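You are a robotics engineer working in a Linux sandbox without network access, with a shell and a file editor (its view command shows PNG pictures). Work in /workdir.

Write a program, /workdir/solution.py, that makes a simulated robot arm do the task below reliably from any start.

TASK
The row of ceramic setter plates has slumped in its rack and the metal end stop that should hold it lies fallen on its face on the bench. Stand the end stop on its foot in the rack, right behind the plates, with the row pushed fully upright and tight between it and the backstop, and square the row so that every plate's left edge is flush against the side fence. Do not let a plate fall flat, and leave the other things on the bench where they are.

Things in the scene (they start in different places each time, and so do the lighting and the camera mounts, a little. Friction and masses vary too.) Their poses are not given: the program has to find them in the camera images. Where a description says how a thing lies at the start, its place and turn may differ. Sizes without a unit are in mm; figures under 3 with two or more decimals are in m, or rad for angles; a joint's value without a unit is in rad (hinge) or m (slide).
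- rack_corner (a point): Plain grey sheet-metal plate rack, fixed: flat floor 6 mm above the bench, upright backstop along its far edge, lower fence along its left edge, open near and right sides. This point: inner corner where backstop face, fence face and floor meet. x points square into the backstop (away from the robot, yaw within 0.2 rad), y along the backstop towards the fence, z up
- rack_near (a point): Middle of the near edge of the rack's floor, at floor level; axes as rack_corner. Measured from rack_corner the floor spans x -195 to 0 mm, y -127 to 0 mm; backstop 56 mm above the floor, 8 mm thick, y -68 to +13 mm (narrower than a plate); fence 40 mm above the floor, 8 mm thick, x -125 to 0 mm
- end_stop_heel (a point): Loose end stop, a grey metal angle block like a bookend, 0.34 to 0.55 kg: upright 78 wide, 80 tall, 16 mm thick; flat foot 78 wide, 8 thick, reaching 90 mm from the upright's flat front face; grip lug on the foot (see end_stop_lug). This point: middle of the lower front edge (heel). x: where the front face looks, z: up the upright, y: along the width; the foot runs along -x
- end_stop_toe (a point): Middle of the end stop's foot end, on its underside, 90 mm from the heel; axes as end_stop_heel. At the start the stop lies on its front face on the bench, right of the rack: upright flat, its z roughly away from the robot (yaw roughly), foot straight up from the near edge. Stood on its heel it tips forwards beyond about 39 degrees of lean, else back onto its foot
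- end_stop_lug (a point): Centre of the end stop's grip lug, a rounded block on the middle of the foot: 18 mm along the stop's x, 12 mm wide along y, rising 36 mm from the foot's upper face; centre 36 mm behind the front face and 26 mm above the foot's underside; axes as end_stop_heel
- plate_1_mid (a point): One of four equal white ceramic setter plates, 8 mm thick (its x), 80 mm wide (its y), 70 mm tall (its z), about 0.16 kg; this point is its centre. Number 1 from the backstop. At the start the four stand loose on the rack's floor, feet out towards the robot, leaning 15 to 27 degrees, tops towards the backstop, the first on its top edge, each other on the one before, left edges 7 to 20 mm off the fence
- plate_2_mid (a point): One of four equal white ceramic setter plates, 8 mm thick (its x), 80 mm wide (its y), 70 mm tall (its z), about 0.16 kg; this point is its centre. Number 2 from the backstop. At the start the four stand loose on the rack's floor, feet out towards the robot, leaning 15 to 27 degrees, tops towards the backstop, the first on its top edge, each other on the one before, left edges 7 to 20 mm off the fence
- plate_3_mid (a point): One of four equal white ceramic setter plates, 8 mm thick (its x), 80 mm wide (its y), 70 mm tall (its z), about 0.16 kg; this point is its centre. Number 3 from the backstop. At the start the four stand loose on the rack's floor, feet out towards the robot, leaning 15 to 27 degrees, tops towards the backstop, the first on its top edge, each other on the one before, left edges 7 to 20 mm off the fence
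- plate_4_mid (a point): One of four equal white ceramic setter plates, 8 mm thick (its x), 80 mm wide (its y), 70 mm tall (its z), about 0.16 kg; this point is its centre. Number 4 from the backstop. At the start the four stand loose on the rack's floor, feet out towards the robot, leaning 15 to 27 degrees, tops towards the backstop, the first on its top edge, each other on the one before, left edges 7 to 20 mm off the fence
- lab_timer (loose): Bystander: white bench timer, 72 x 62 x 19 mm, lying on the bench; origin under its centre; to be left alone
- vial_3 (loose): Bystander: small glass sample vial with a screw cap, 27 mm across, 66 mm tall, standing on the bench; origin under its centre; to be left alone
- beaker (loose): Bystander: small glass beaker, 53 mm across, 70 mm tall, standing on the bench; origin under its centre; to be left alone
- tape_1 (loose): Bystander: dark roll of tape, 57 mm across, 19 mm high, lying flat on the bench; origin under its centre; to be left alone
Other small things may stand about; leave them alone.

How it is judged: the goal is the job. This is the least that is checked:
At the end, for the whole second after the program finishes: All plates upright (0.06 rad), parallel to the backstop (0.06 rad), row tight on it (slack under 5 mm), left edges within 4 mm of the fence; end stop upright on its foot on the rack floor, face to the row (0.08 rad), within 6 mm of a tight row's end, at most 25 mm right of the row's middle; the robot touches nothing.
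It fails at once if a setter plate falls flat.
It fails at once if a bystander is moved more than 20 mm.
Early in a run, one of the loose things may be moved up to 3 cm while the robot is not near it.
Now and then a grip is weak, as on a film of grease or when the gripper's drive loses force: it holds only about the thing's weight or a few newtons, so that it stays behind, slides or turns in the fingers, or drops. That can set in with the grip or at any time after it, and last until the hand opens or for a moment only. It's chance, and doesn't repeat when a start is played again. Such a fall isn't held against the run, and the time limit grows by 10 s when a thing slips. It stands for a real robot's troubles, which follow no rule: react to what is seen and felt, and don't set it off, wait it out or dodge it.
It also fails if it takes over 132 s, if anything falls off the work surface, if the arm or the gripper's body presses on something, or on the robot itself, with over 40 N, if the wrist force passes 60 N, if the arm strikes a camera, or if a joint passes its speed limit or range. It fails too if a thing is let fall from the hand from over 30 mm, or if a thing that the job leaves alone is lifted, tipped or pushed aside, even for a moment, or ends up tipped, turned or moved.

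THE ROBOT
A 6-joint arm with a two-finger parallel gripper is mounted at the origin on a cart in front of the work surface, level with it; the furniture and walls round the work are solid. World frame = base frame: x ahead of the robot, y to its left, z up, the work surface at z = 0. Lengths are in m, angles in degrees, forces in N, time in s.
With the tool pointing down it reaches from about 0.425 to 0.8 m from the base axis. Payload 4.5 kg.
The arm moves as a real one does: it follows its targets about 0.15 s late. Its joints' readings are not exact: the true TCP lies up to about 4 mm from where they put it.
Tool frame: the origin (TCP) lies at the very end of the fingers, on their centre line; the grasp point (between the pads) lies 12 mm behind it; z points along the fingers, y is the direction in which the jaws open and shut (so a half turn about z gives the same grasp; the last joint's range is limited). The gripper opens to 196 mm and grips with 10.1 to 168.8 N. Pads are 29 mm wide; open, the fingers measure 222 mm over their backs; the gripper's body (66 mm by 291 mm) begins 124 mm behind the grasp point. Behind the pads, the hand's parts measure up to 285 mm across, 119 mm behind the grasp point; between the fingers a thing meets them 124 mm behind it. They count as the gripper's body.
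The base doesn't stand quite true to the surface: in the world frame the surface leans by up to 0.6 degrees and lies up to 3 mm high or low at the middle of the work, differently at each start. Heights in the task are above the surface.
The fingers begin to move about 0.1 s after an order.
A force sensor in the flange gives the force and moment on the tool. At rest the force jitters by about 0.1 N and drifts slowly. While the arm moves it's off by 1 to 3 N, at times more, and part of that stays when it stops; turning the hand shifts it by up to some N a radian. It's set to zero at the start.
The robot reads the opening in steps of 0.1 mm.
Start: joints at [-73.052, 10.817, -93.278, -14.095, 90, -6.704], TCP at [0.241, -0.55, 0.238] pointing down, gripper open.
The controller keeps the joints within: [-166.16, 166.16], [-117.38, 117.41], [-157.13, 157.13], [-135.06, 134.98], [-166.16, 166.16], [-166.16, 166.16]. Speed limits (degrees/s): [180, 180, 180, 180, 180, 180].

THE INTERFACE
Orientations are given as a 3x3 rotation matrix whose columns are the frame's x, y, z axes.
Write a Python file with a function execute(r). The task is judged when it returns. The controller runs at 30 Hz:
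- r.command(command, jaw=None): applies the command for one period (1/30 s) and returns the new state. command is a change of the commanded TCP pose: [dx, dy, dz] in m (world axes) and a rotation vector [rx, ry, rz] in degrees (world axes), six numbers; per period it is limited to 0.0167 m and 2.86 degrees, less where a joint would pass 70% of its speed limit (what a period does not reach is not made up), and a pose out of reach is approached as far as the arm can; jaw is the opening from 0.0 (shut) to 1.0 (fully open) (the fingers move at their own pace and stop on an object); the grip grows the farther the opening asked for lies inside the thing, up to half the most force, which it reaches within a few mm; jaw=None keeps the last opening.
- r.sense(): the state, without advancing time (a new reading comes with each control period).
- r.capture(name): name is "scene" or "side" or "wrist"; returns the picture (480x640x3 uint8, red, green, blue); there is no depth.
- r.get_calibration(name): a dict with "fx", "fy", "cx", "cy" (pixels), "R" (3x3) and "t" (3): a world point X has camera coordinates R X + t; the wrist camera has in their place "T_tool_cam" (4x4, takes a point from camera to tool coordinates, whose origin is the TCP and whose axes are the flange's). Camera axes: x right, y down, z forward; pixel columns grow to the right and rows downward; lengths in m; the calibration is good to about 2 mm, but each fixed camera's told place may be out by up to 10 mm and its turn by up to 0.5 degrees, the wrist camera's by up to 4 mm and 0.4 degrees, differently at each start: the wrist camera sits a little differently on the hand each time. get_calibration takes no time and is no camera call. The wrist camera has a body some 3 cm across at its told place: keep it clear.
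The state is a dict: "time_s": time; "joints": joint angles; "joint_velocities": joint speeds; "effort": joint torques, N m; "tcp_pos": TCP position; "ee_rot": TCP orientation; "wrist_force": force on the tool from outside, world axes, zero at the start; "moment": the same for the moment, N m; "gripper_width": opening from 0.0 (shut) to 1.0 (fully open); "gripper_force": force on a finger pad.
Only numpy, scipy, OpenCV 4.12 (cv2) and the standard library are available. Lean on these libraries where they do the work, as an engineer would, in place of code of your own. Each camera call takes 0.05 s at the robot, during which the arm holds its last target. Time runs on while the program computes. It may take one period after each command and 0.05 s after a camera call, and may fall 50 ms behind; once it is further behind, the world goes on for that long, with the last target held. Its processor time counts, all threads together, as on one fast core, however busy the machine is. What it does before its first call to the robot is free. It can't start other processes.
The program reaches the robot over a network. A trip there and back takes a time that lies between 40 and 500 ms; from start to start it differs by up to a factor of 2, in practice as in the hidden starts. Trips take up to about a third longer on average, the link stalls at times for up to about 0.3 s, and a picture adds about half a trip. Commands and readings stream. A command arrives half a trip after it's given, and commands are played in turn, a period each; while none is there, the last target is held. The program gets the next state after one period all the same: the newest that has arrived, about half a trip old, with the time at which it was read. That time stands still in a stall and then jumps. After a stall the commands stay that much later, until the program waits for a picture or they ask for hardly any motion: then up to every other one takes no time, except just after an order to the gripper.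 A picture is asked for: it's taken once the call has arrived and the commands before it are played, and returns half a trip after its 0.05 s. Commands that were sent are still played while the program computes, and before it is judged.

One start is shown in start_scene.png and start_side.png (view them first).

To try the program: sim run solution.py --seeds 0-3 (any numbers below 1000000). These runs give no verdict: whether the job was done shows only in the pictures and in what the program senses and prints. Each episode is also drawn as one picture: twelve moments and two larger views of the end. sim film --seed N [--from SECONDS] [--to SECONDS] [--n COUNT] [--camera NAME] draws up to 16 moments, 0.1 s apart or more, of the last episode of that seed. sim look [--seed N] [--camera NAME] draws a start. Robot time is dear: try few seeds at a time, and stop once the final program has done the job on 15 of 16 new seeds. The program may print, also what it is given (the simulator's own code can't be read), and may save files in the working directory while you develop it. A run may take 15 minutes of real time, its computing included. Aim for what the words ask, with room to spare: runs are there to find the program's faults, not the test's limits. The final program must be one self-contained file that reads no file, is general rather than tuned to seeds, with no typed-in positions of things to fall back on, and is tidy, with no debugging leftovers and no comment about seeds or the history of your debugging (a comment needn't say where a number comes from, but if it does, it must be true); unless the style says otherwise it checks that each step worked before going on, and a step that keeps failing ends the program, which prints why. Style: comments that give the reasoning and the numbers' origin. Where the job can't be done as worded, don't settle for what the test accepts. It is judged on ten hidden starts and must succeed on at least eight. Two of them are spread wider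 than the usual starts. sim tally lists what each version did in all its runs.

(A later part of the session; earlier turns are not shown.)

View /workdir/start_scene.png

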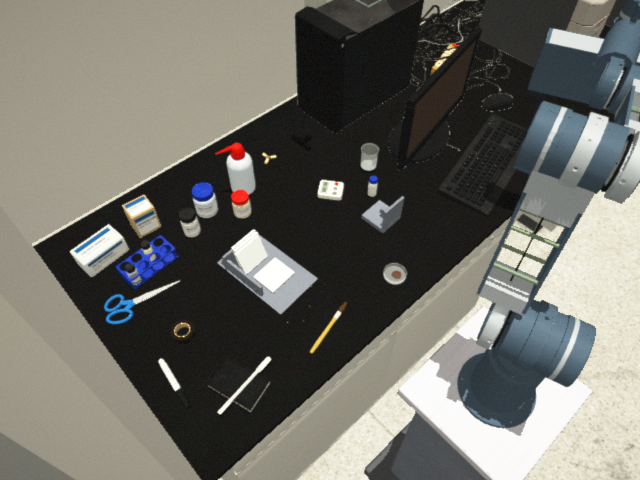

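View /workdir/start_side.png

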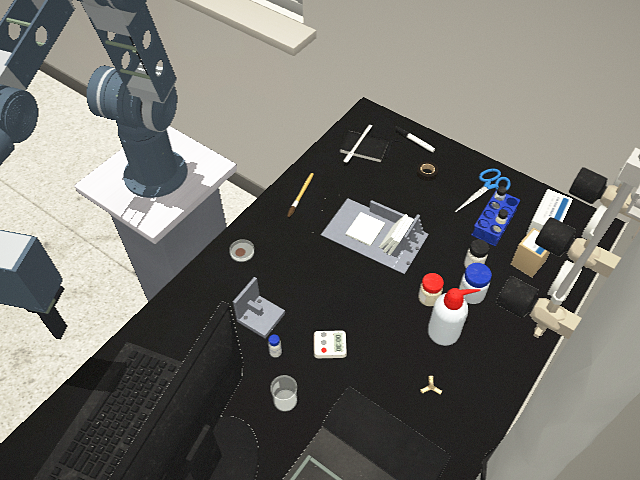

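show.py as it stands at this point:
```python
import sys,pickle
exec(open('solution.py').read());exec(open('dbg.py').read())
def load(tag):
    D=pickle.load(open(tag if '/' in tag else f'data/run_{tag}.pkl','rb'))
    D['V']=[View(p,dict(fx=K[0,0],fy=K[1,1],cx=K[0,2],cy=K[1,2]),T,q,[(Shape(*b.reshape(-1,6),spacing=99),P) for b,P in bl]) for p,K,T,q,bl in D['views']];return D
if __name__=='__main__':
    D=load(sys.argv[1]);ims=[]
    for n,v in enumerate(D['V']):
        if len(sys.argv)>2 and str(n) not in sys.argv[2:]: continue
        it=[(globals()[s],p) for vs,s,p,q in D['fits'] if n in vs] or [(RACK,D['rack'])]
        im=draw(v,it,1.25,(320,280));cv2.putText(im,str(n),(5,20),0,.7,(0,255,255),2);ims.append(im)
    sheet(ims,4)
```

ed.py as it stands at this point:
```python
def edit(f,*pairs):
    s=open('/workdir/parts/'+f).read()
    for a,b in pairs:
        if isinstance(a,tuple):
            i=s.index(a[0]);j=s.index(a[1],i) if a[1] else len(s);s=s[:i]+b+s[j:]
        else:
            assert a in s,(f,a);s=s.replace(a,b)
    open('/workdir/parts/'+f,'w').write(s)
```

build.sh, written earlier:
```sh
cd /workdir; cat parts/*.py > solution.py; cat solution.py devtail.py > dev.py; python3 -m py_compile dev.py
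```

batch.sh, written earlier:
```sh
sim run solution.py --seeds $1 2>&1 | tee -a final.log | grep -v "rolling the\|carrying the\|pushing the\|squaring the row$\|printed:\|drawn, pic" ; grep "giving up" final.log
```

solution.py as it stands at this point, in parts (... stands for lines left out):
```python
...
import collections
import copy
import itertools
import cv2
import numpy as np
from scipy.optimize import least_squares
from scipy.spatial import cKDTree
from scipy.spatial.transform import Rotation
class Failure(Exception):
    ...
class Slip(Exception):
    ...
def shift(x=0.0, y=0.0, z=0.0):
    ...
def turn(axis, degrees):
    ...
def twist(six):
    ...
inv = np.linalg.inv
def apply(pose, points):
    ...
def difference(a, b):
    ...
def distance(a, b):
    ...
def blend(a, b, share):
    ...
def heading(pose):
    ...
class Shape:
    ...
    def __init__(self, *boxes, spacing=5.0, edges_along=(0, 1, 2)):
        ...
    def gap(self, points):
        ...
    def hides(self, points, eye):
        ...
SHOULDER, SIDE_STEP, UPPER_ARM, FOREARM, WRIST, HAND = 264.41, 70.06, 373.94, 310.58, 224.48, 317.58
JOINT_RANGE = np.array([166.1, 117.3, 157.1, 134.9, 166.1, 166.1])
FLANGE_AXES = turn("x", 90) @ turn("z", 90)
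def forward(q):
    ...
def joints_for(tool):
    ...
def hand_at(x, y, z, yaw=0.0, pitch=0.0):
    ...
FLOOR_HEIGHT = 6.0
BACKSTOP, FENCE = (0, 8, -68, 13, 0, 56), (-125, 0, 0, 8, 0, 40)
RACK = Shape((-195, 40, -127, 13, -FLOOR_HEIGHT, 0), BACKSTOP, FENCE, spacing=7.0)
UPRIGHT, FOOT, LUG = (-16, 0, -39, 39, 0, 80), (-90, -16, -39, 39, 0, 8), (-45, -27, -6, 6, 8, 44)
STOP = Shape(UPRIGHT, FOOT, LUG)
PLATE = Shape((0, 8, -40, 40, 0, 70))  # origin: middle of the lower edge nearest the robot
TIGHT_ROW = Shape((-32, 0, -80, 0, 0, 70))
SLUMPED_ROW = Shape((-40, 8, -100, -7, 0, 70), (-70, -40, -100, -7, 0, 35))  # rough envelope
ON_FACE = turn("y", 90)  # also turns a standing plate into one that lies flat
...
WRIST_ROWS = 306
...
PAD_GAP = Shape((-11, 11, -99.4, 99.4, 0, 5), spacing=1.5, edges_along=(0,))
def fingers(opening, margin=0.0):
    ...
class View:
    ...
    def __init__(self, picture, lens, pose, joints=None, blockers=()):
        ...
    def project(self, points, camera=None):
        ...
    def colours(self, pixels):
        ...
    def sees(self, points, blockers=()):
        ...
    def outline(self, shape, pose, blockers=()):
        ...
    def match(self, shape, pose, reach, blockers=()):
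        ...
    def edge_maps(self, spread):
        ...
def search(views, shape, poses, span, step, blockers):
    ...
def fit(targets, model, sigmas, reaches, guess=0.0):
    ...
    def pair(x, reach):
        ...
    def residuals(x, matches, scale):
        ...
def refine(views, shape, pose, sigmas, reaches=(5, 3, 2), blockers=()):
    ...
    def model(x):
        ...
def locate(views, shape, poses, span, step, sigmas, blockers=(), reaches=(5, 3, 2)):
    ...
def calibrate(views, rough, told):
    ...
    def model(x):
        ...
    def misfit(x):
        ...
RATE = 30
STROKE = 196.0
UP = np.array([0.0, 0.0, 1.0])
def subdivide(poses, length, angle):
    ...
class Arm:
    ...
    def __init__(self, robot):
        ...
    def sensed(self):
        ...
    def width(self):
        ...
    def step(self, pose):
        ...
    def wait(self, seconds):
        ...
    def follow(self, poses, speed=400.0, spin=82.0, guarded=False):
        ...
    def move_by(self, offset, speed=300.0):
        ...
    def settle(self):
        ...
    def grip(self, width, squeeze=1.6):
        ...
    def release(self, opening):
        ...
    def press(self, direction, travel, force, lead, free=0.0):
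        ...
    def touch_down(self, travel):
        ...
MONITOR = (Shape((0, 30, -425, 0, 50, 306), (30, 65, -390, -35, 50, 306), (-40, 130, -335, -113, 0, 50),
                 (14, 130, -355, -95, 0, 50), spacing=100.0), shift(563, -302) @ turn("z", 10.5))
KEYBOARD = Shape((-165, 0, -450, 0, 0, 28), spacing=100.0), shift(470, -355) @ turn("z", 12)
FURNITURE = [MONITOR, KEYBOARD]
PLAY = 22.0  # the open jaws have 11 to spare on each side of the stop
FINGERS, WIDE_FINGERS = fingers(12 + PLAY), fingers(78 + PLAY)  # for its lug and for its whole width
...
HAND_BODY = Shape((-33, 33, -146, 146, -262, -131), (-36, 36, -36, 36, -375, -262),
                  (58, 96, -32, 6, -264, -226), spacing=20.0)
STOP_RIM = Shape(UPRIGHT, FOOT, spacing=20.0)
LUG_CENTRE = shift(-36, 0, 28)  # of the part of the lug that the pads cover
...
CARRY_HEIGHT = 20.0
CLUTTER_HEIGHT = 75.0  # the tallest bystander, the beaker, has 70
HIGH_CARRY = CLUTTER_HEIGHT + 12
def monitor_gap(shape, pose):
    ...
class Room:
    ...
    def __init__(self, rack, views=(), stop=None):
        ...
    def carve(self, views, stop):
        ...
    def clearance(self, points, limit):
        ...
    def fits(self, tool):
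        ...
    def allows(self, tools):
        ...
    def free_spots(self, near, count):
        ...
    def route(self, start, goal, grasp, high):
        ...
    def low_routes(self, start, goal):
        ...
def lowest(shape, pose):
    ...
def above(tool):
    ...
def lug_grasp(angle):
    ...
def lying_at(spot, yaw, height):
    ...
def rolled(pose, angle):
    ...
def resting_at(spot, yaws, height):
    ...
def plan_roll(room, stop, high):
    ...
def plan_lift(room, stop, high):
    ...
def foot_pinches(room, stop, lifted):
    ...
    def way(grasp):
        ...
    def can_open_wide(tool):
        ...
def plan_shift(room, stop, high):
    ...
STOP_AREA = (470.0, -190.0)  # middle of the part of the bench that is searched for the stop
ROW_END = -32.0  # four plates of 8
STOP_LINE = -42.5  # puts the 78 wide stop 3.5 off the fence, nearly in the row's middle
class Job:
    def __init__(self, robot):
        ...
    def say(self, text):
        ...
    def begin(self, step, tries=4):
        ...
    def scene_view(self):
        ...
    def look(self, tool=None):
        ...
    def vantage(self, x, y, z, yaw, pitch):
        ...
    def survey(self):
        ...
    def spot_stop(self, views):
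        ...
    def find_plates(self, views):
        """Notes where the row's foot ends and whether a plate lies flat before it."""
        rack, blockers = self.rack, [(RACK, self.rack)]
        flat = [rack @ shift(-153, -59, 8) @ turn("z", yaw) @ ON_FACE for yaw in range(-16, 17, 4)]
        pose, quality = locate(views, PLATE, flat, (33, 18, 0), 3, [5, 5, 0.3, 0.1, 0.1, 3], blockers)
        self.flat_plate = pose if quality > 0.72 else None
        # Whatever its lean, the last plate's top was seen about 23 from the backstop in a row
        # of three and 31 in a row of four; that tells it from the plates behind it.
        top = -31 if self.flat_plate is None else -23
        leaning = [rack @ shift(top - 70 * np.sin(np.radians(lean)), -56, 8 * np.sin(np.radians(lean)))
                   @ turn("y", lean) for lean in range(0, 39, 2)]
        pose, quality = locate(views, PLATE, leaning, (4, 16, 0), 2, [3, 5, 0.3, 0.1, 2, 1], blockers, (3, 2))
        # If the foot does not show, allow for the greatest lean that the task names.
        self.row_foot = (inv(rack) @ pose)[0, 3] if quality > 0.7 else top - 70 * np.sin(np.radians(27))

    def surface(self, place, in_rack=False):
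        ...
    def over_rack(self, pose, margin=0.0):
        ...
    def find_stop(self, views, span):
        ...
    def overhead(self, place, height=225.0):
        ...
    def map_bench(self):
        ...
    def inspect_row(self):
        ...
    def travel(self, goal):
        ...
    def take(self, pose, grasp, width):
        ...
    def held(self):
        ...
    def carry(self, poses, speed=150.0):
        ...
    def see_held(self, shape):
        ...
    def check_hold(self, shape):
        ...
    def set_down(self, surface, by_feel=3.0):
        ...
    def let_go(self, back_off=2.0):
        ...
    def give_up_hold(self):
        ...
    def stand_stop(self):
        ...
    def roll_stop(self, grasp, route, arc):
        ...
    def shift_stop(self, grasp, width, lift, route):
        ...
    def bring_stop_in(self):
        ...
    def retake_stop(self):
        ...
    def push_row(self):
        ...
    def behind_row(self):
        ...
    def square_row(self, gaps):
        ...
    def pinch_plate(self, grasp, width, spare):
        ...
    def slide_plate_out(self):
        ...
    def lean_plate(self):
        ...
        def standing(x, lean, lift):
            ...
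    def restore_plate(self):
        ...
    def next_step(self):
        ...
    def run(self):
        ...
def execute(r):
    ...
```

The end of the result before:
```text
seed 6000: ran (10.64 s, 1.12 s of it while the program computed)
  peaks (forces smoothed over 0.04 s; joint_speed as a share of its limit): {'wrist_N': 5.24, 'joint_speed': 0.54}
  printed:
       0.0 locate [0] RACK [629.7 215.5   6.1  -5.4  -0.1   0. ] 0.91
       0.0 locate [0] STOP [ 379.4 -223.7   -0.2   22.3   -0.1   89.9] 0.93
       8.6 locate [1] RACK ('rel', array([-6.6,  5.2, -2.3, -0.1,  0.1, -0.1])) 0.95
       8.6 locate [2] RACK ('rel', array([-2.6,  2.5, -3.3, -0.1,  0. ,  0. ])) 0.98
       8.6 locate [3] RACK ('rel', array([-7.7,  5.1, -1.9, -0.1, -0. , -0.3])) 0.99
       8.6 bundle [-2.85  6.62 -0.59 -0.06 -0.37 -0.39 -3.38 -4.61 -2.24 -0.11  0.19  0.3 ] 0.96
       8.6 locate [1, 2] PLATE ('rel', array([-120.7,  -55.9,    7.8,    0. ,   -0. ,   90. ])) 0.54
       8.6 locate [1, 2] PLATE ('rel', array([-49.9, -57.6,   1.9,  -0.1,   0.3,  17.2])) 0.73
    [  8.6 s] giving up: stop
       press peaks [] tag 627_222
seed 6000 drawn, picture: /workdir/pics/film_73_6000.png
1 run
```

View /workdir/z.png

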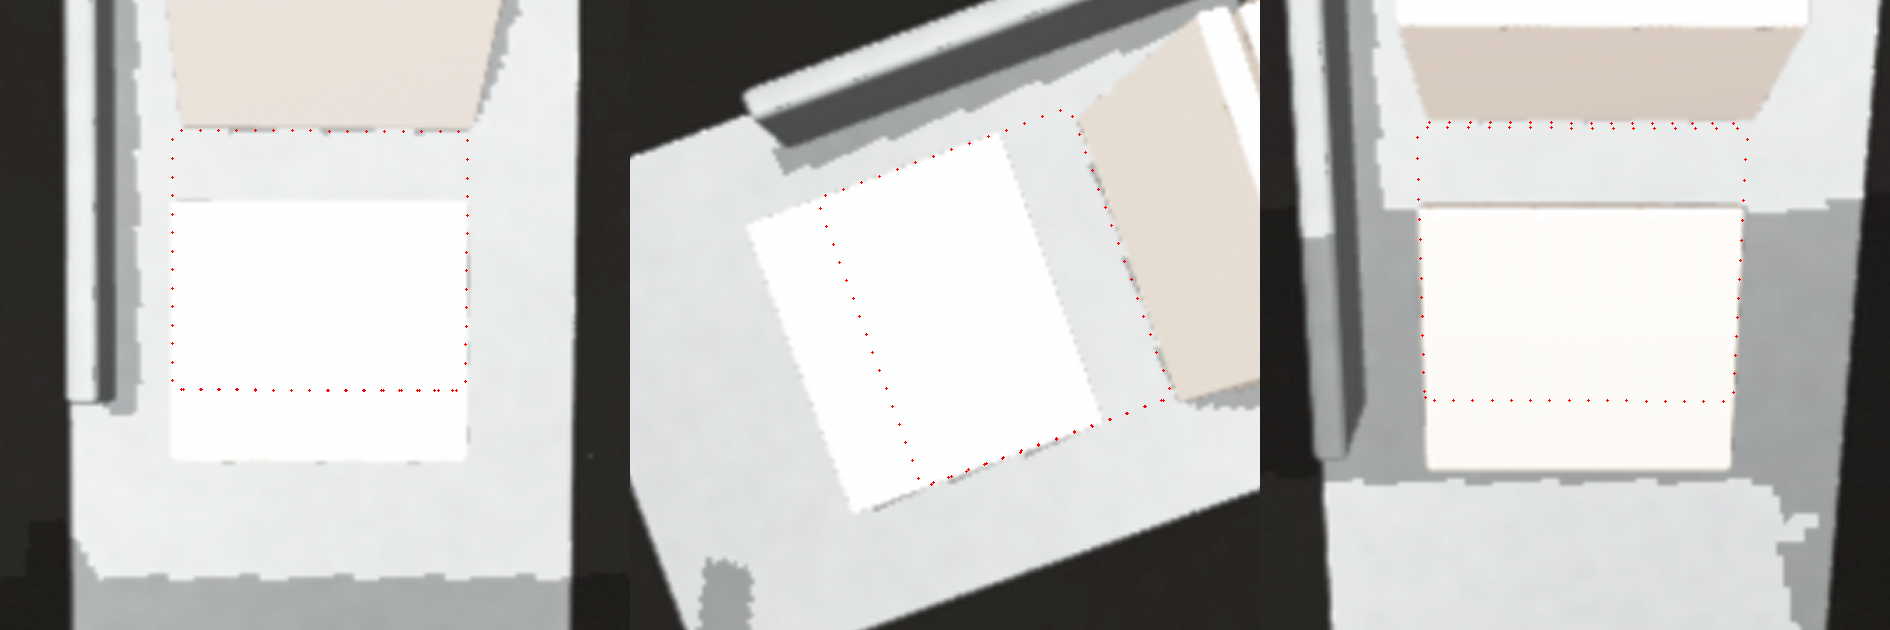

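```bash
cd /workdir && cat > t33.py <<'EOF'
from show import *
import glob,time
cv2.setNumThreads(1)
def test(views,rack):
    bl=[(RACK,rack)];t=time.process_time()
    p,q=max((locate(views,PLATE,[rack@shift(x,-59,8)@turn('z',yaw)@ON_FACE for yaw in range(-16,17,4)],(9,18,0),3,[5,5,.3,.1,.1,3],bl) for x in (-177,-161,-145,-129)),key=lambda f:f[1])
    out='flat %.0f %.0f q%.2f'%(*(inv(rack)@p)[:2,3],q)
    for top in (-23,-31):
        L=[rack@shift(top-70*np.sin(np.radians(l)),-56,8*np.sin(np.radians(l)))@turn('y',l) for l in range(0,39,2)]
        p,q=locate(views,PLATE,L,(4,16,0),2,[3,5,.3,.1,2,1],bl,(3,2));out+=' [%d: top %.0f q%.2f]'%(top,apply(inv(rack)@p,[0,0,70])[0],q)
    return out+' %.2fs'%(time.process_time()-t)
for f in sorted(glob.glob('data/run_*.pkl')):
    if f[9:-4] in ('613_0','652_200'): continue
    D=load(f)
    for vs in sorted({tuple(vs) for vs,s,p,q in D['fits'] if s=='PLATE' and abs(p[2,2])<.1}):
        V=[D['V'][n] for n in vs];fl=V[0].colours(V[0].project(apply(D['rack'],[[[-x,-118,0] for x in range(20,180,10)]]))).max(2);fl=np.percentile(fl,80)
        B=[View(np.clip(v.picture*246/fl,0,255),dict(fx=v.lens[0,0],fy=v.lens[1,1],cx=v.lens[0,2],cy=v.lens[1,2]),v.pose,v.joints,v.blockers) for v in V]
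        print(f[9:-4].ljust(8),str(vs).ljust(7),'floor %.0f'%fl,test(V,D['rack']),'|',test(B,D['rack']))
EOF
OMP_NUM_THREADS=1 python t33.py
```

```text
605_265  (1, 2)  floor 223 flat -140 -59 q1.00 [-23: top -22 q0.96] [-31: top -30 q0.66] 0.79s | flat -140 -58 q0.99 [-23: top -22 q0.66] [-31: top -24 q0.29] 0.73s
605_265  (7,)    floor 232 flat -179 -65 q1.00 [-23: top -22 q0.97] [-31: top -30 q0.59] 0.46s | flat -180 -65 q1.00 [-23: top -18 q0.35] [-31: top -30 q0.31] 0.48s
605_265  (9,)    floor 247 flat -159 -40 q0.38 [-23: top -21 q0.49] [-31: top -30 q0.49] 0.51s | flat -159 -40 q0.38 [-23: top -21 q0.47] [-31: top -30 q0.49] 0.49s
612_9    (1, 2)  floor 239 flat -193 -86 q0.49 [-23: top -24 q0.82] [-31: top -31 q1.00] 0.76s | flat -193 -86 q0.49 [-23: top -24 q0.74] [-31: top -32 q0.99] 0.80s
622_294  (1, 2)  floor 241 flat -117 -40 q0.39 [-23: top -25 q0.77] [-31: top -31 q0.99] 0.74s | flat -117 -40 q0.39 [-23: top -25 q0.77] [-31: top -31 q0.99] 0.73s
627_222  (1, 2)  floor 239 flat -140 -56 q1.00 [-23: top -22 q0.99] [-31: top -29 q0.73] 0.70s | flat -140 -56 q0.99 [-23: top -22 q0.99] [-31: top -29 q0.71] 0.71s
632_180  (1, 2)  floor 243 flat -193 -29 q0.41 [-23: top -23 q0.63] [-31: top -32 q0.97] 0.76s | flat -193 -29 q0.41 [-23: top -23 q0.62] [-31: top -32 q0.98] 0.74s
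634_72   (1, 2)  floor 236 flat -130 -41 q0.41 [-23: top -25 q0.79] [-31: top -32 q0.82] 0.71s | flat -130 -41 q0.41 [-23: top -27 q0.50] [-31: top -32 q0.57] 0.65s
639_61   (1, 2)  floor 241 flat -118 -41 q0.41 [-23: top -25 q0.77] [-31: top -32 q0.98] 0.70s | flat -118 -41 q0.41 [-23: top -25 q0.71] [-31: top -32 q0.87] 0.70s
660_137  (1, 2)  floor 240 flat -140 -50 q0.99 [-23: top -23 q1.00] [-31: top -30 q0.71] 0.71s | flat -140 -50 q0.99 [-23: top -23 q1.00] [-31: top -31 q0.71] 0.71s
660_137  (7,)    floor 242 flat -180 -65 q1.00 [-23: top -22 q1.00] [-31: top -30 q0.74] 0.40s | flat -180 -65 q1.00 [-23: top -22 q1.00] [-31: top -30 q0.74] 0.39s
660_137  (9,)    floor 242 flat -125 -40 q0.53 [-23: top -22 q0.72] [-31: top -32 q1.00] 0.41s | flat -125 -40 q0.53 [-23: top -23 q0.79] [-31: top -32 q1.00] 0.40s
660_246  (1, 2)  floor 241 flat -134 -40 q0.35 [-23: top -25 q0.78] [-31: top -31 q0.90] 0.67s | flat -134 -40 q0.35 [-23: top -25 q0.77] [-31: top -31 q0.91] 0.70s
662_181  (1, 2)  floor 239 flat -136 -42 q0.40 [-23: top -25 q0.79] [-31: top -31 q0.99] 0.74s | flat -136 -42 q0.40 [-23: top -25 q0.80] [-31: top -32 q0.99] 0.71s
663_69   (1, 2)  floor 240 flat -193 -85 q0.38 [-23: top -23 q0.65] [-31: top -32 q0.90] 0.70s | flat -193 -85 q0.38 [-23: top -23 q0.69] [-31: top -32 q0.53] 0.70s
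664_94   (2, 3)  floor 232 flat -134 -49 q0.38 [-23: top -22 q0.77] [-31: top -32 q0.99] 0.71s | flat -134 -49 q0.38 [-23: top -25 q0.62] [-31: top -32 q0.79] 0.70s
683_171  (2, 3)  floor 234 flat -133 -41 q0.47 [-23: top -22 q0.88] [-31: top -32 q0.98] 0.71s | flat -133 -41 q0.47 [-23: top -22 q0.86] [-31: top -32 q0.89] 0.72s
695_139  (1, 2)  floor 233 flat -134 -41 q0.35 [-23: top -25 q0.75] [-31: top -32 q0.89] 0.74s | flat -134 -41 q0.35 [-23: top -28 q0.60] [-31: top -32 q0.76] 0.66s
701_52   (1, 2)  floor 243 flat -151 -40 q0.43 [-23: top -26 q0.82] [-31: top -32 q0.99] 0.66s | flat -151 -40 q0.43 [-23: top -26 q0.81] [-31: top -32 q1.00] 0.66s
703_150  (1, 2)  floor 240 flat -133 -41 q0.50 [-23: top -22 q0.69] [-31: top -32 q0.94] 0.70s | flat -133 -41 q0.50 [-23: top -22 q0.69] [-31: top -32 q0.94] 0.70s
705_126  (1, 2)  floor 241 flat -166 -45 q0.41 [-23: top -26 q0.78] [-31: top -32 q0.97] 0.70s | flat -166 -45 q0.41 [-23: top -25 q0.77] [-31: top -32 q0.98] 0.68s
708_127  (1, 2)  floor 240 flat -135 -43 q0.37 [-23: top -24 q0.80] [-31: top -32 q0.91] 0.71s | flat -135 -43 q0.37 [-23: top -24 q0.78] [-31: top -32 q0.92] 0.69s
708_96   (1, 2)  floor 210 flat -134 -41 q0.53 [-23: top -24 q0.74] [-31: top -31 q0.83] 0.67s | flat -134 -85 q0.49 [-23: top -29 q0.45] [-31: top -32 q0.49] 0.66s
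```

```bash
cd /workdir && python - <<'EOF'
from ed import edit
edit('5_task.py',("""        flat = [rack @ shift(-153, -59, 8) @ turn("z", yaw) @ ON_FACE for yaw in range(-16, 17, 4)]
        pose, quality = locate(views, PLATE, flat, (33, 18, 0), 3, [5, 5, 0.3, 0.1, 0.1, 3], blockers)
        self.flat_plate = pose if quality > 0.72 else None
""","""        # The floor is searched in bands, or the row's foot would outshine a flat plate's faint edges.
        bands = [[rack @ shift(x, -59, 8) @ turn("z", yaw) @ ON_FACE for yaw in range(-16, 17, 4)]
                 for x in (-177, -161, -145, -129)]
        pose, quality = max((locate(views, PLATE, band, (9, 18, 0), 3, [5, 5, 0.3, 0.1, 0.1, 3], blockers)
                             for band in bands), key=lambda find: find[1])
        self.flat_plate = pose if quality > 0.72 else None  # measured: 0.99 with a plate, up to 0.53 without
"""))
EOF
sh build.sh; awk 'length>116' solution.py; md5sum solution.py; rm final.log; sh batch.sh 6000,7000-7002
```

```text
adcf6b96691eca2758817bf7dbb2b34d  solution.py
seed 6000: ran (104.22 s, 3.42 s of it while the program computed)
  peaks (forces smoothed over 0.04 s; joint_speed as a share of its limit): {'wrist_N': 25.43, 'joint_speed': 0.55}
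    [  8.6 s] sliding the flat plate away from the fence
    [ 21.8 s] setting the flat plate on the row
    [ 50.2 s] trying again: it has moved in the fingers
    [ 93.7 s] slack -0.1 mm, stop askew 0.4 degrees, gaps to the fence [15.8 19.8 15.  22.8] mm
    [102.6 s] slack 0.5 mm, stop askew 0.5 degrees, gaps to the fence [-0.2 -0.2 -0.2  0. ] mm
    [102.6 s] done: the row is upright, tight and against the fence
seed 7000: ran (60.19 s, 2.23 s of it while the program computed)
  peaks (forces smoothed over 0.04 s; joint_speed as a share of its limit): {'wrist_N': 21.45, 'joint_speed': 0.54}
    [ 49.5 s] slack -0.1 mm, stop askew 0.4 degrees, gaps to the fence [10.8 12.5 17.2  9.8] mm
    [ 58.5 s] slack -0.2 mm, stop askew 0.4 degrees, gaps to the fence [0. 0. 0. 0.] mm
    [ 58.5 s] done: the row is upright, tight and against the fence
seed 7001: ran (61.1 s, 2.23 s of it while the program computed)
  peaks (forces smoothed over 0.04 s; joint_speed as a share of its limit): {'wrist_N': 26.63, 'joint_speed': 0.55}
    [ 50.2 s] slack -1.0 mm, stop askew 0.3 degrees, gaps to the fence [15.2 18.8 10.2 13.5] mm
    [ 59.5 s] slack -1.0 mm, stop askew 0.3 degrees, gaps to the fence [-0.2 -0.2 -0.2 -0.2] mm
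    [ 59.5 s] done: the row is upright, tight and against the fence
seed 7002: ran (60.84 s, 2.25 s of it while the program computed)
  peaks (forces smoothed over 0.04 s; joint_speed as a share of its limit): {'wrist_N': 21.07, 'joint_speed': 0.54}
    [ 50.6 s] slack -0.0 mm, stop askew 0.8 degrees, gaps to the fence [14.5  9.  18.8 17. ] mm
    [ 59.3 s] slack -1.0 mm, stop askew 0.5 degrees, gaps to the fence [ 0.  -0.2  0.   0. ] mm
    [ 59.3 s] done: the row is upright, tight and against the fence
4 run
```

```bash
cd /workdir && sh batch.sh 7003-7006
```

```text
seed 7003: ran (100.39 s, 3.03 s of it while the program computed)
  peaks (forces smoothed over 0.04 s; joint_speed as a share of its limit): {'wrist_N': 22.58, 'joint_speed': 0.55}
    [  8.8 s] sliding the flat plate away from the fence
    [ 21.9 s] setting the flat plate on the row
    [ 89.6 s] slack 0.5 mm, stop askew 1.1 degrees, gaps to the fence [10.5 13.5  6.5 22.5] mm
    [ 98.8 s] slack 0.7 mm, stop askew 1.2 degrees, gaps to the fence [-0.2 -0.2 -0.2 -0.2] mm
    [ 98.8 s] done: the row is upright, tight and against the fence
seed 7004: ran (65.15 s, 2.27 s of it while the program computed)
  peaks (forces smoothed over 0.04 s; joint_speed as a share of its limit): {'wrist_N': 24.7, 'joint_speed': 0.54}
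    [ 54.2 s] slack 0.0 mm, stop askew 0.5 degrees, gaps to the fence [ 7.5 19.8 16.2 17.5] mm
    [ 63.6 s] slack -0.5 mm, stop askew 1.0 degrees, gaps to the fence [-0.2 -0.2 -0.2 -0.2] mm
    [ 63.6 s] done: the row is upright, tight and against the fence
seed 7005: ran (112.87 s, 3.27 s of it while the program computed)
  peaks (forces smoothed over 0.04 s; joint_speed as a share of its limit): {'wrist_N': 28.14, 'joint_speed': 0.55}
    [  8.8 s] sliding the flat plate away from the fence
    [ 22.3 s] setting the flat plate on the row
    [ 47.3 s] moving the end stop to a roomier place
    [101.2 s] slack -0.8 mm, stop askew 0.2 degrees, gaps to the fence [ 9.5 17.  19.2 23.5] mm
    [111.2 s] slack -0.8 mm, stop askew 0.1 degrees, gaps to the fence [0.2 0.2 0.2 0.2] mm
    [111.2 s] done: the row is upright, tight and against the fence
seed 7006: ran (66.23 s, 2.2 s of it while the program computed)
  peaks (forces smoothed over 0.04 s; joint_speed as a share of its limit): {'wrist_N': 26.17, 'joint_speed': 0.55}
    [ 54.4 s] slack -0.2 mm, stop askew 0.4 degrees, gaps to the fence [19.8 11.8 16.8 19.8] mm
    [ 64.5 s] slack -0.2 mm, stop askew 0.3 degrees, gaps to the fence [0. 0. 0. 0.] mm
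    [ 64.5 s] done: the row is upright, tight and against the fence
4 run
```

```bash
cd /workdir && sh batch.sh 7007-7010
```

```text
seed 7007: ran (62.61 s, 2.3 s of it while the program computed)
  peaks (forces smoothed over 0.04 s; joint_speed as a share of its limit): {'wrist_N': 19.95, 'joint_speed': 0.54}
    [ 51.4 s] slack -0.5 mm, stop askew 0.7 degrees, gaps to the fence [10.5 18.8 17.2 10.5] mm
    [ 61.0 s] slack -0.4 mm, stop askew 0.8 degrees, gaps to the fence [-0.2 -0.2  0.  -0.2] mm
    [ 61.0 s] done: the row is upright, tight and against the fence
seed 7008: ran (68.79 s, 2.23 s of it while the program computed)
  peaks (forces smoothed over 0.04 s; joint_speed as a share of its limit): {'wrist_N': 26.04, 'joint_speed': 0.54}
    [ 57.9 s] slack -0.7 mm, stop askew 0.6 degrees, gaps to the fence [15.2 12.  16.   9. ] mm
    [ 67.1 s] slack -0.7 mm, stop askew 0.2 degrees, gaps to the fence [0.  0.2 0.2 0.2] mm
    [ 67.1 s] done: the row is upright, tight and against the fence
seed 7009: ran (67.75 s, 2.22 s of it while the program computed)
  peaks (forces smoothed over 0.04 s; joint_speed as a share of its limit): {'wrist_N': 21.04, 'joint_speed': 0.54}
    [ 55.8 s] slack -1.0 mm, stop askew 0.7 degrees, gaps to the fence [19.5 12.   8.  10.5] mm
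    [ 66.1 s] slack -1.0 mm, stop askew 0.7 degrees, gaps to the fence [-0.2 -0.2  0.   0. ] mm
    [ 66.1 s] done: the row is upright, tight and against the fence
seed 7010: ran (60.08 s, 2.33 s of it while the program computed)
  peaks (forces smoothed over 0.04 s; joint_speed as a share of its limit): {'wrist_N': 21.11, 'joint_speed': 0.55}
    [ 49.7 s] slack -0.0 mm, stop askew 0.6 degrees, gaps to the fence [ 9.5  7.  19.8 11.2] mm
    [ 58.5 s] slack -0.7 mm, stop askew 0.5 degrees, gaps to the fence [-0.2 -0.2 -0.2 -0.2] mm
    [ 58.5 s] done: the row is upright, tight and against the fence
4 run
```

```bash
cd /workdir && sh batch.sh 7011-7015; sim tally | tail -12; md5sum solution.py
```

```text
seed 7011: ran (83.72 s, 2.71 s of it while the program computed)
  peaks (forces smoothed over 0.04 s; joint_speed as a share of its limit): {'wrist_N': 19.43, 'joint_speed': 0.54}
    [ 39.8 s] trying again: it has moved in the fingers
    [ 72.3 s] slack 0.1 mm, stop askew 0.1 degrees, gaps to the fence [11.5  9.2 12.2 17. ] mm
    [ 82.1 s] slack 0.0 mm, stop askew 0.2 degrees, gaps to the fence [0.2 0.2 0.2 0.2] mm
    [ 82.1 s] done: the row is upright, tight and against the fence
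seed 7012: ran (70.38 s, 2.58 s of it while the program computed)
  peaks (forces smoothed over 0.04 s; joint_speed as a share of its limit): {'wrist_N': 22.74, 'joint_speed': 0.53}
    [ 58.6 s] slack -0.5 mm, stop askew 0.8 degrees, gaps to the fence [ 7.2 12.5 10.8  9.8] mm
    [ 68.7 s] slack -1.0 mm, stop askew 0.7 degrees, gaps to the fence [-0.2 -0.2 -0.2 -0.2] mm
    [ 68.7 s] done: the row is upright, tight and against the fence
seed 7013: ran (65.74 s, 2.29 s of it while the program computed)
  peaks (forces smoothed over 0.04 s; joint_speed as a share of its limit): {'wrist_N': 18.85, 'joint_speed': 0.55}
    [ 54.5 s] slack 0.3 mm, stop askew 0.8 degrees, gaps to the fence [ 8.5  7.  18.8 19. ] mm
    [ 64.1 s] slack 0.5 mm, stop askew 0.7 degrees, gaps to the fence [-0.5 -0.2 -0.2 -0.2] mm
    [ 64.1 s] done: the row is upright, tight and against the fence
seed 7014: ran (66.91 s, 2.33 s of it while the program computed)
  peaks (forces smoothed over 0.04 s; joint_speed as a share of its limit): {'wrist_N': 22.25, 'joint_speed': 0.55}
    [ 55.8 s] slack -1.1 mm, stop askew 0.3 degrees, gaps to the fence [11.5  8.2 10.2 18. ] mm
    [ 65.3 s] slack 0.2 mm, stop askew 0.6 degrees, gaps to the fence [-0.2 -0.2 -0.2 -0.2] mm
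    [ 65.3 s] done: the row is upright, tight and against the fence
seed 7015: ran (58.44 s, 2.28 s of it while the program computed)
  peaks (forces smoothed over 0.04 s; joint_speed as a share of its limit): {'wrist_N': 24.92, 'joint_speed': 0.55}
    [ 48.4 s] slack -0.6 mm, stop askew 0.3 degrees, gaps to the fence [ 9.8  9.  14.2 14. ] mm
    [ 56.9 s] slack -1.1 mm, stop askew 0.2 degrees, gaps to the fence [-0.2 -0.2 -0.2 -0.2] mm
    [ 56.9 s] done: the row is upright, tight and against the fence
5 run
version 13, devshort.py: 3 runs, on seeds 2004-2005,2007; peak wrist force 5 N, highest fall 0 mm, largest shift of a thing to be left alone 0 mm
version 14, dev.py: 3 runs, on seeds 2004-2005,2007; peak wrist force 28 N, highest fall 0 mm, largest shift of a thing to be left alone 0 mm
version 15, solution.py: 12 runs, on seeds 3000-3011; peak wrist force 25 N, highest fall 0 mm, largest shift of a thing to be left alone 0 mm
version 16, devshort.py: 1 runs, on seeds 3010; peak wrist force 22 N, highest fall 0 mm, largest shift of a thing to be left alone 0 mm
version 17, solution.py: 4 runs, on seeds 4000-4003; peak wrist force 28 N, highest fall 0 mm, largest shift of a thing to be left alone 0 mm
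version 18, devshort.py: 1 runs, on seeds 4002; peak wrist force 6 N, highest fall 0 mm, largest shift of a thing to be left alone 0 mm
version 19, solution.py: 12 runs, on seeds 5000-5011; peak wrist force 28 N, highest fall 0 mm, largest shift of a thing to be left alone 0 mm
version 20, dev.py: 1 runs, on seeds 5008; peak wrist force 6 N, highest fall 0 mm, largest shift of a thing to be left alone 0 mm
version 21, dev.py: 1 runs, on seeds 5008; peak wrist force 23 N, highest fall 0 mm, largest shift of a thing to be left alone 0 mm
version 22, solution.py: 4 runs, on seeds 6000-6003; peak wrist force 40 N, highest fall 0 mm, largest shift of a thing to be left alone 0 mm
version 23, devshort.py: 1 runs, on seeds 6000; peak wrist force 5 N, highest fall 0 mm, largest shift of a thing to be left alone 0 mm
version 24, solution.py as it stands: 17 runs, on seeds 6000,7000-7015; peak wrist force 28 N, highest fall 0 mm, largest shift of a thing to be left alone 0 mm
adcf6b96691eca2758817bf7dbb2b34d  solution.py
```

```bash
cd /workdir && python - <<'EOF'
import cv2,glob,numpy as np
T=[]
for s in range(7000,7016):
    im=cv2.imread(glob.glob(f'pics/film_*_{s}.png')[0])[675:]
    t=np.hstack([cv2.resize(im[30:250,200:420],(330,330),interpolation=cv2.INTER_CUBIC),cv2.resize(im[140:360,810:1010],(200,220)).repeat(1,0)[np.linspace(0,219,330).astype(int)][:,np.linspace(0,199,300).astype(int)]])
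    cv2.putText(t,str(s),(4,20),0,.7,(0,255,255),2);T.append(t)
T+=[T[0]*0]*2
cv2.imwrite('z.png',np.vstack([np.hstack(T[i:i+3]) for i in range(0,18,3)]))
EOF
grep -A8 "seed 7011: ran" final.log | tail -6; P=""; for w in "7011 36 39.8" "6000 48.4 50.2"; do set -- $w; f=$(sim film --seed $1 --from $2 --to $3 --n 4 --camera wrist | sed 's/picture: //'); cp $f /tmp/q_$1.png; P="$P /tmp/q_$1.png"; done; python - $P <<'EOF'
import sys,cv2,numpy as np
cv2.imwrite('z1.png',cv2.resize(np.hstack([cv2.imread(f) for f in sys.argv[1:]]),None,fx=.8,fy=.8))
EOF
```

View /workdir/z.png

View /workdir/z1.png

```text
    [ 14.9 s] rolling the end stop onto its foot
    [ 32.5 s] carrying the end stop into the rack
    [ 39.8 s] trying again: it has moved in the fingers
    [ 49.3 s] carrying the end stop into the rack
    [ 61.8 s] pushing the row tight
    [ 72.3 s] slack 0.1 mm, stop askew 0.1 degrees, gaps to the fence [11.5  9.2 12.2 17. ] mm
```

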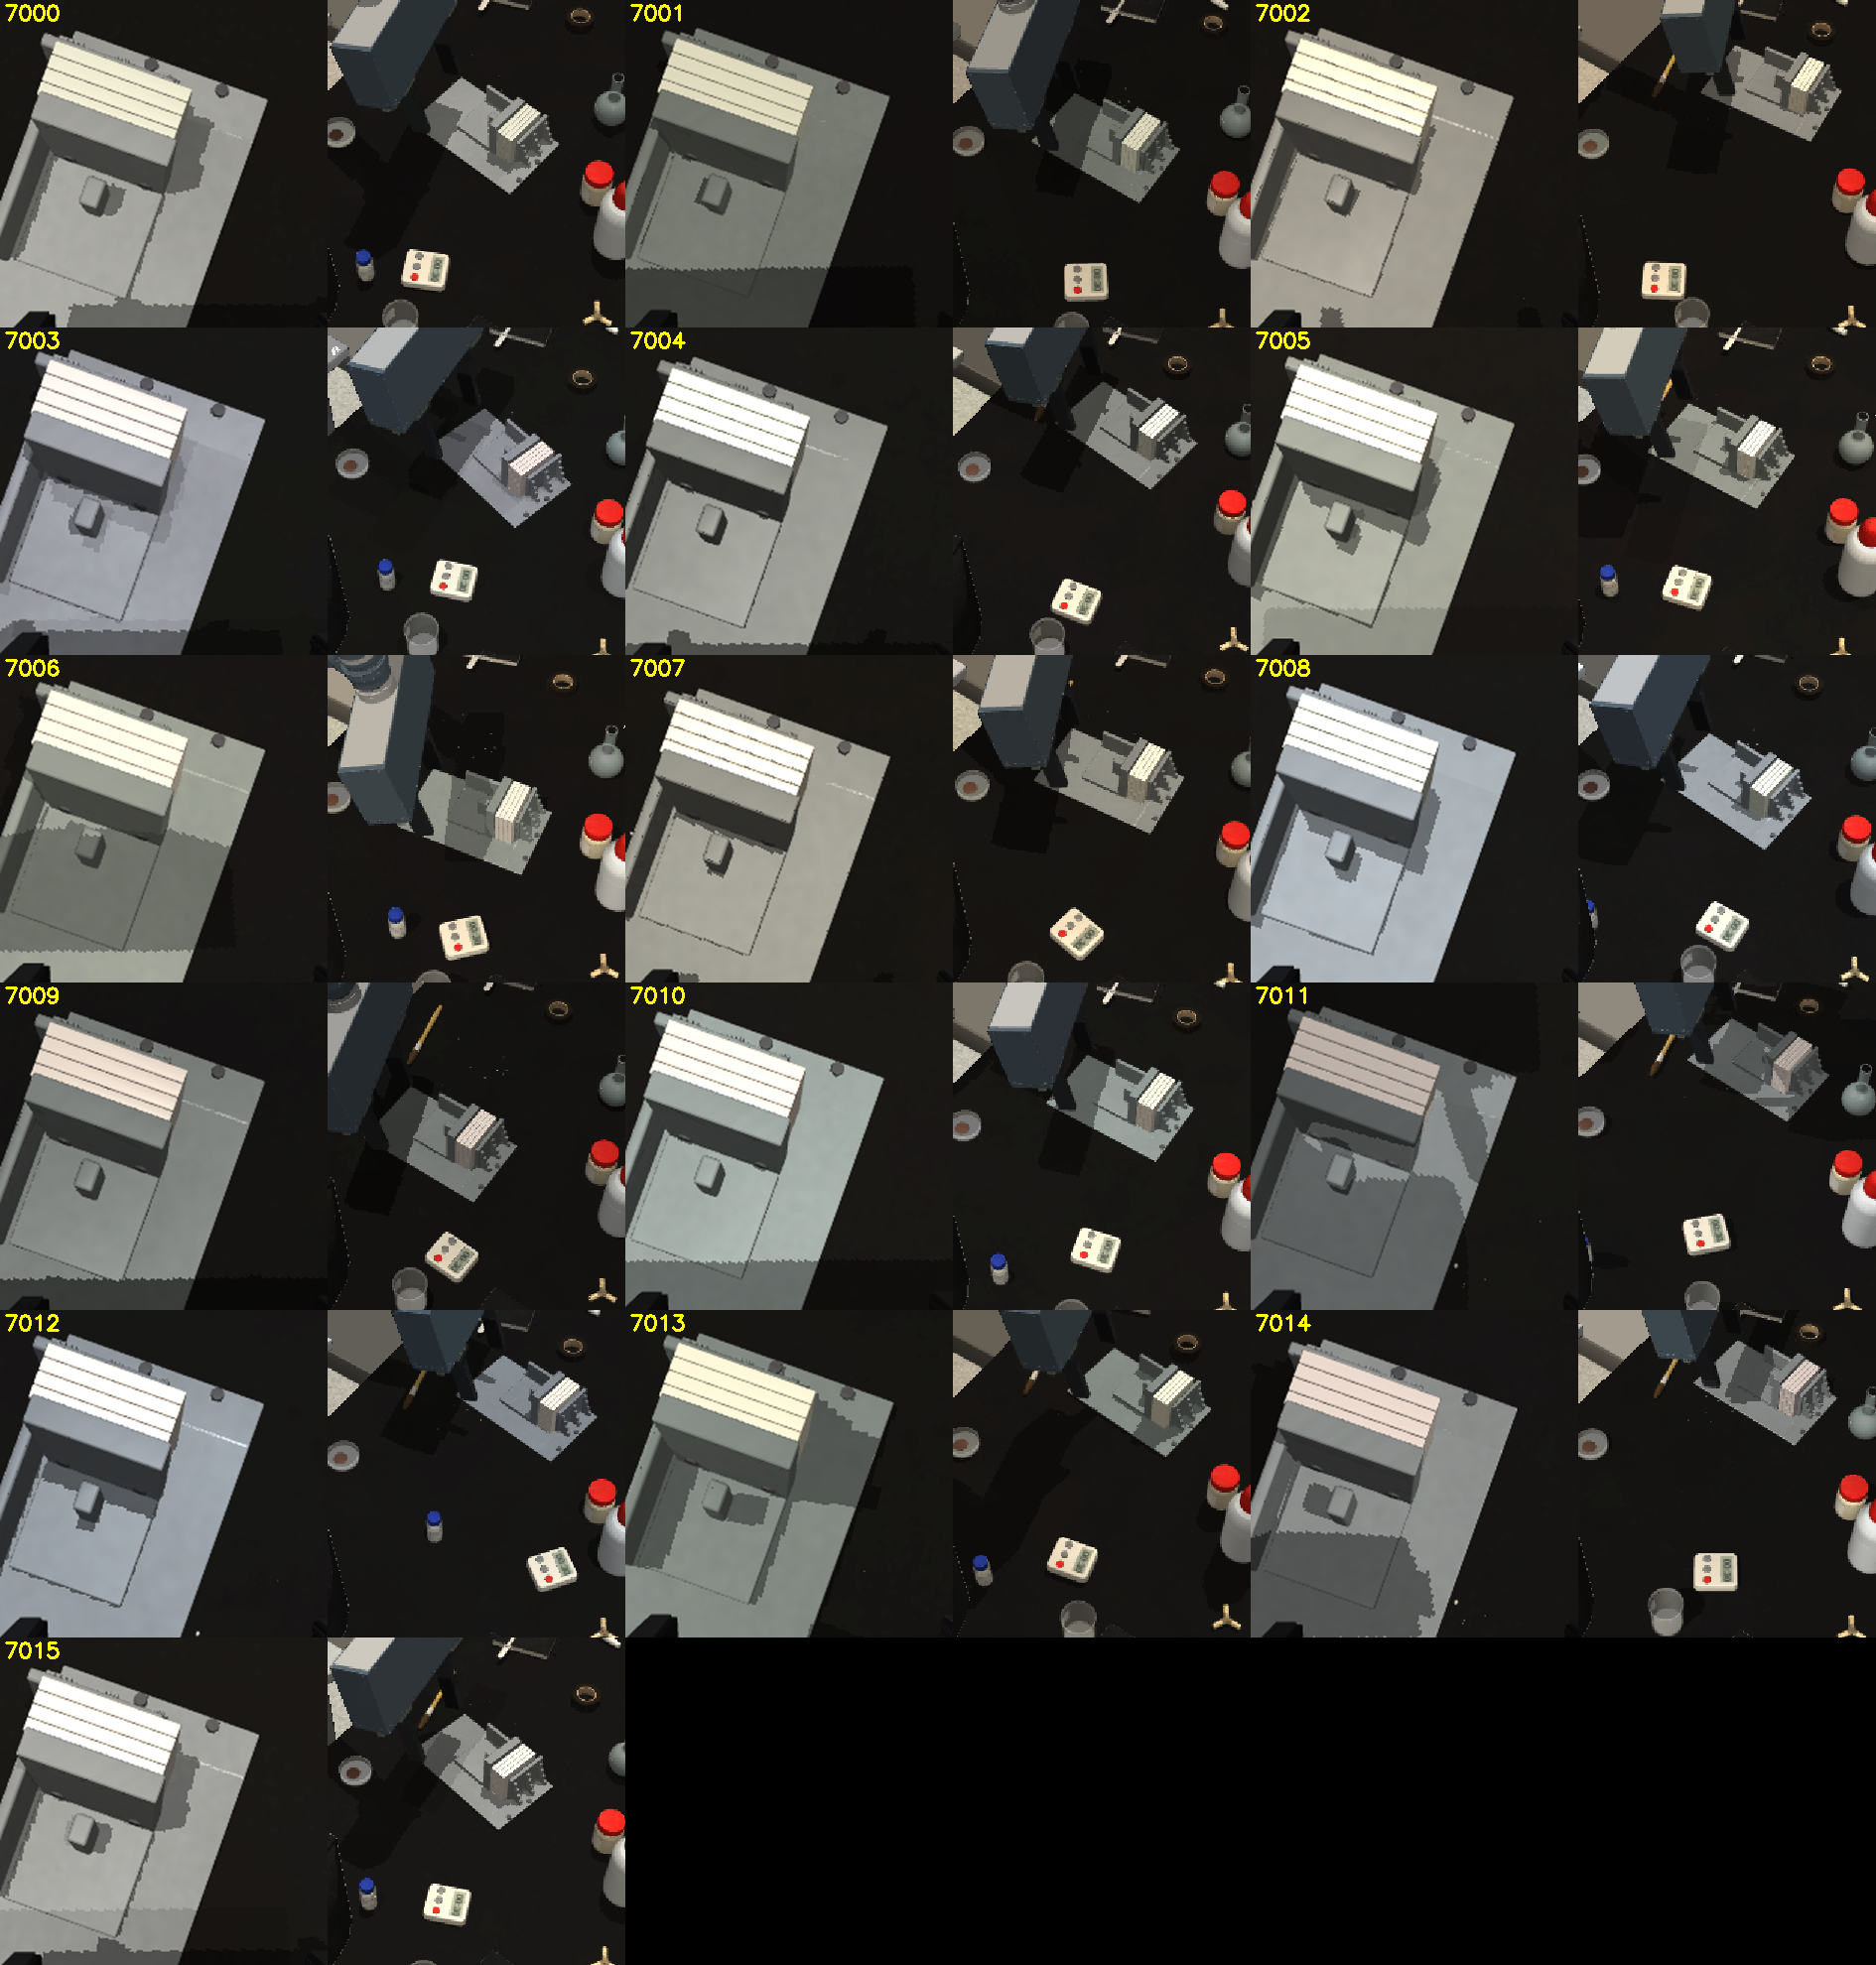

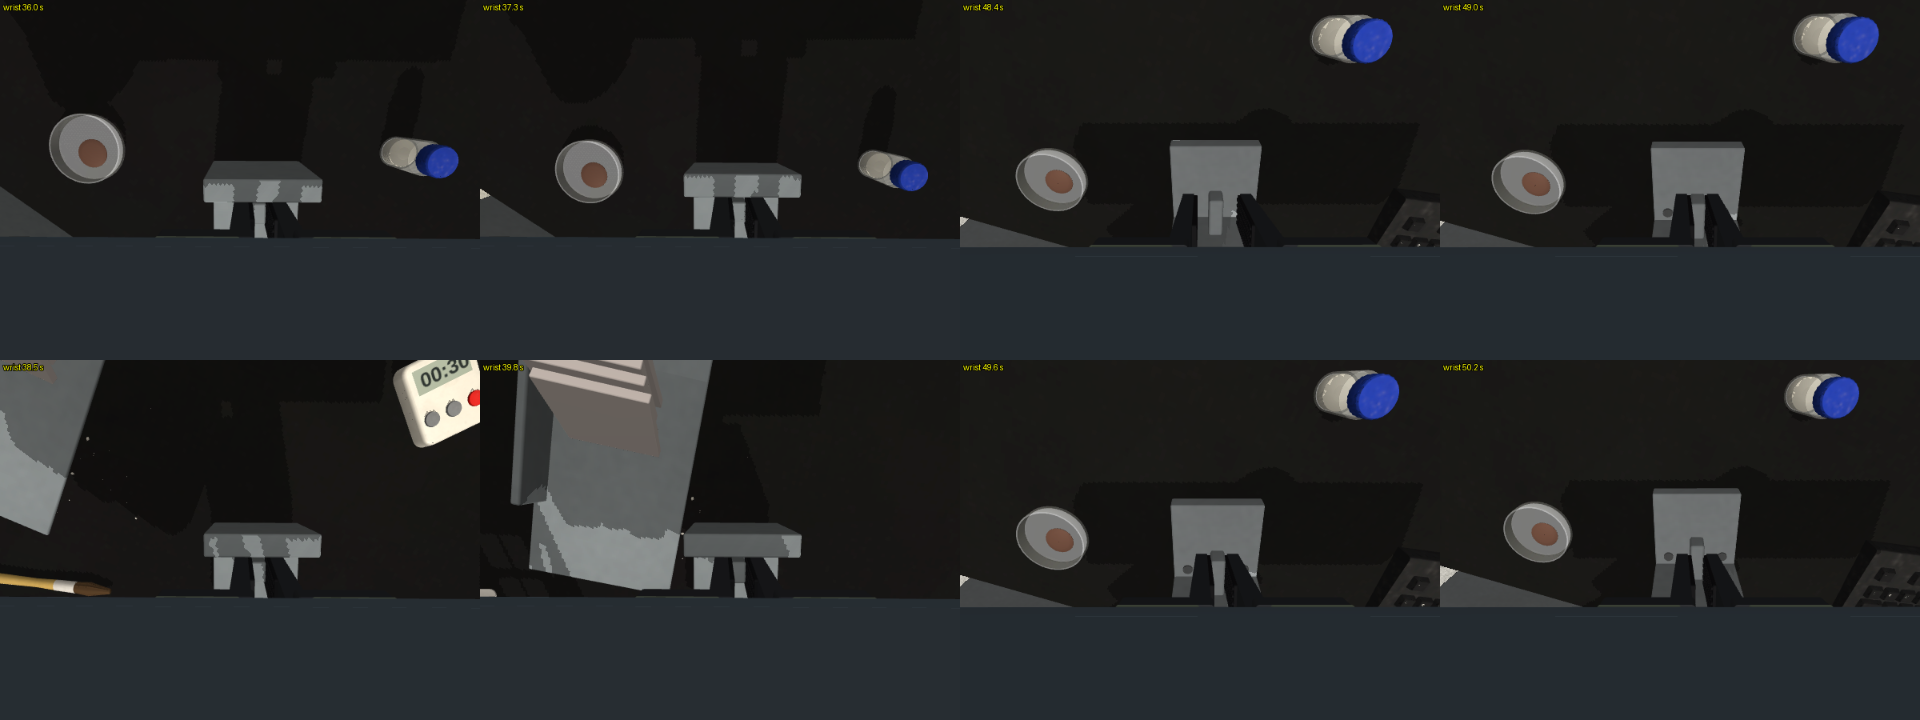

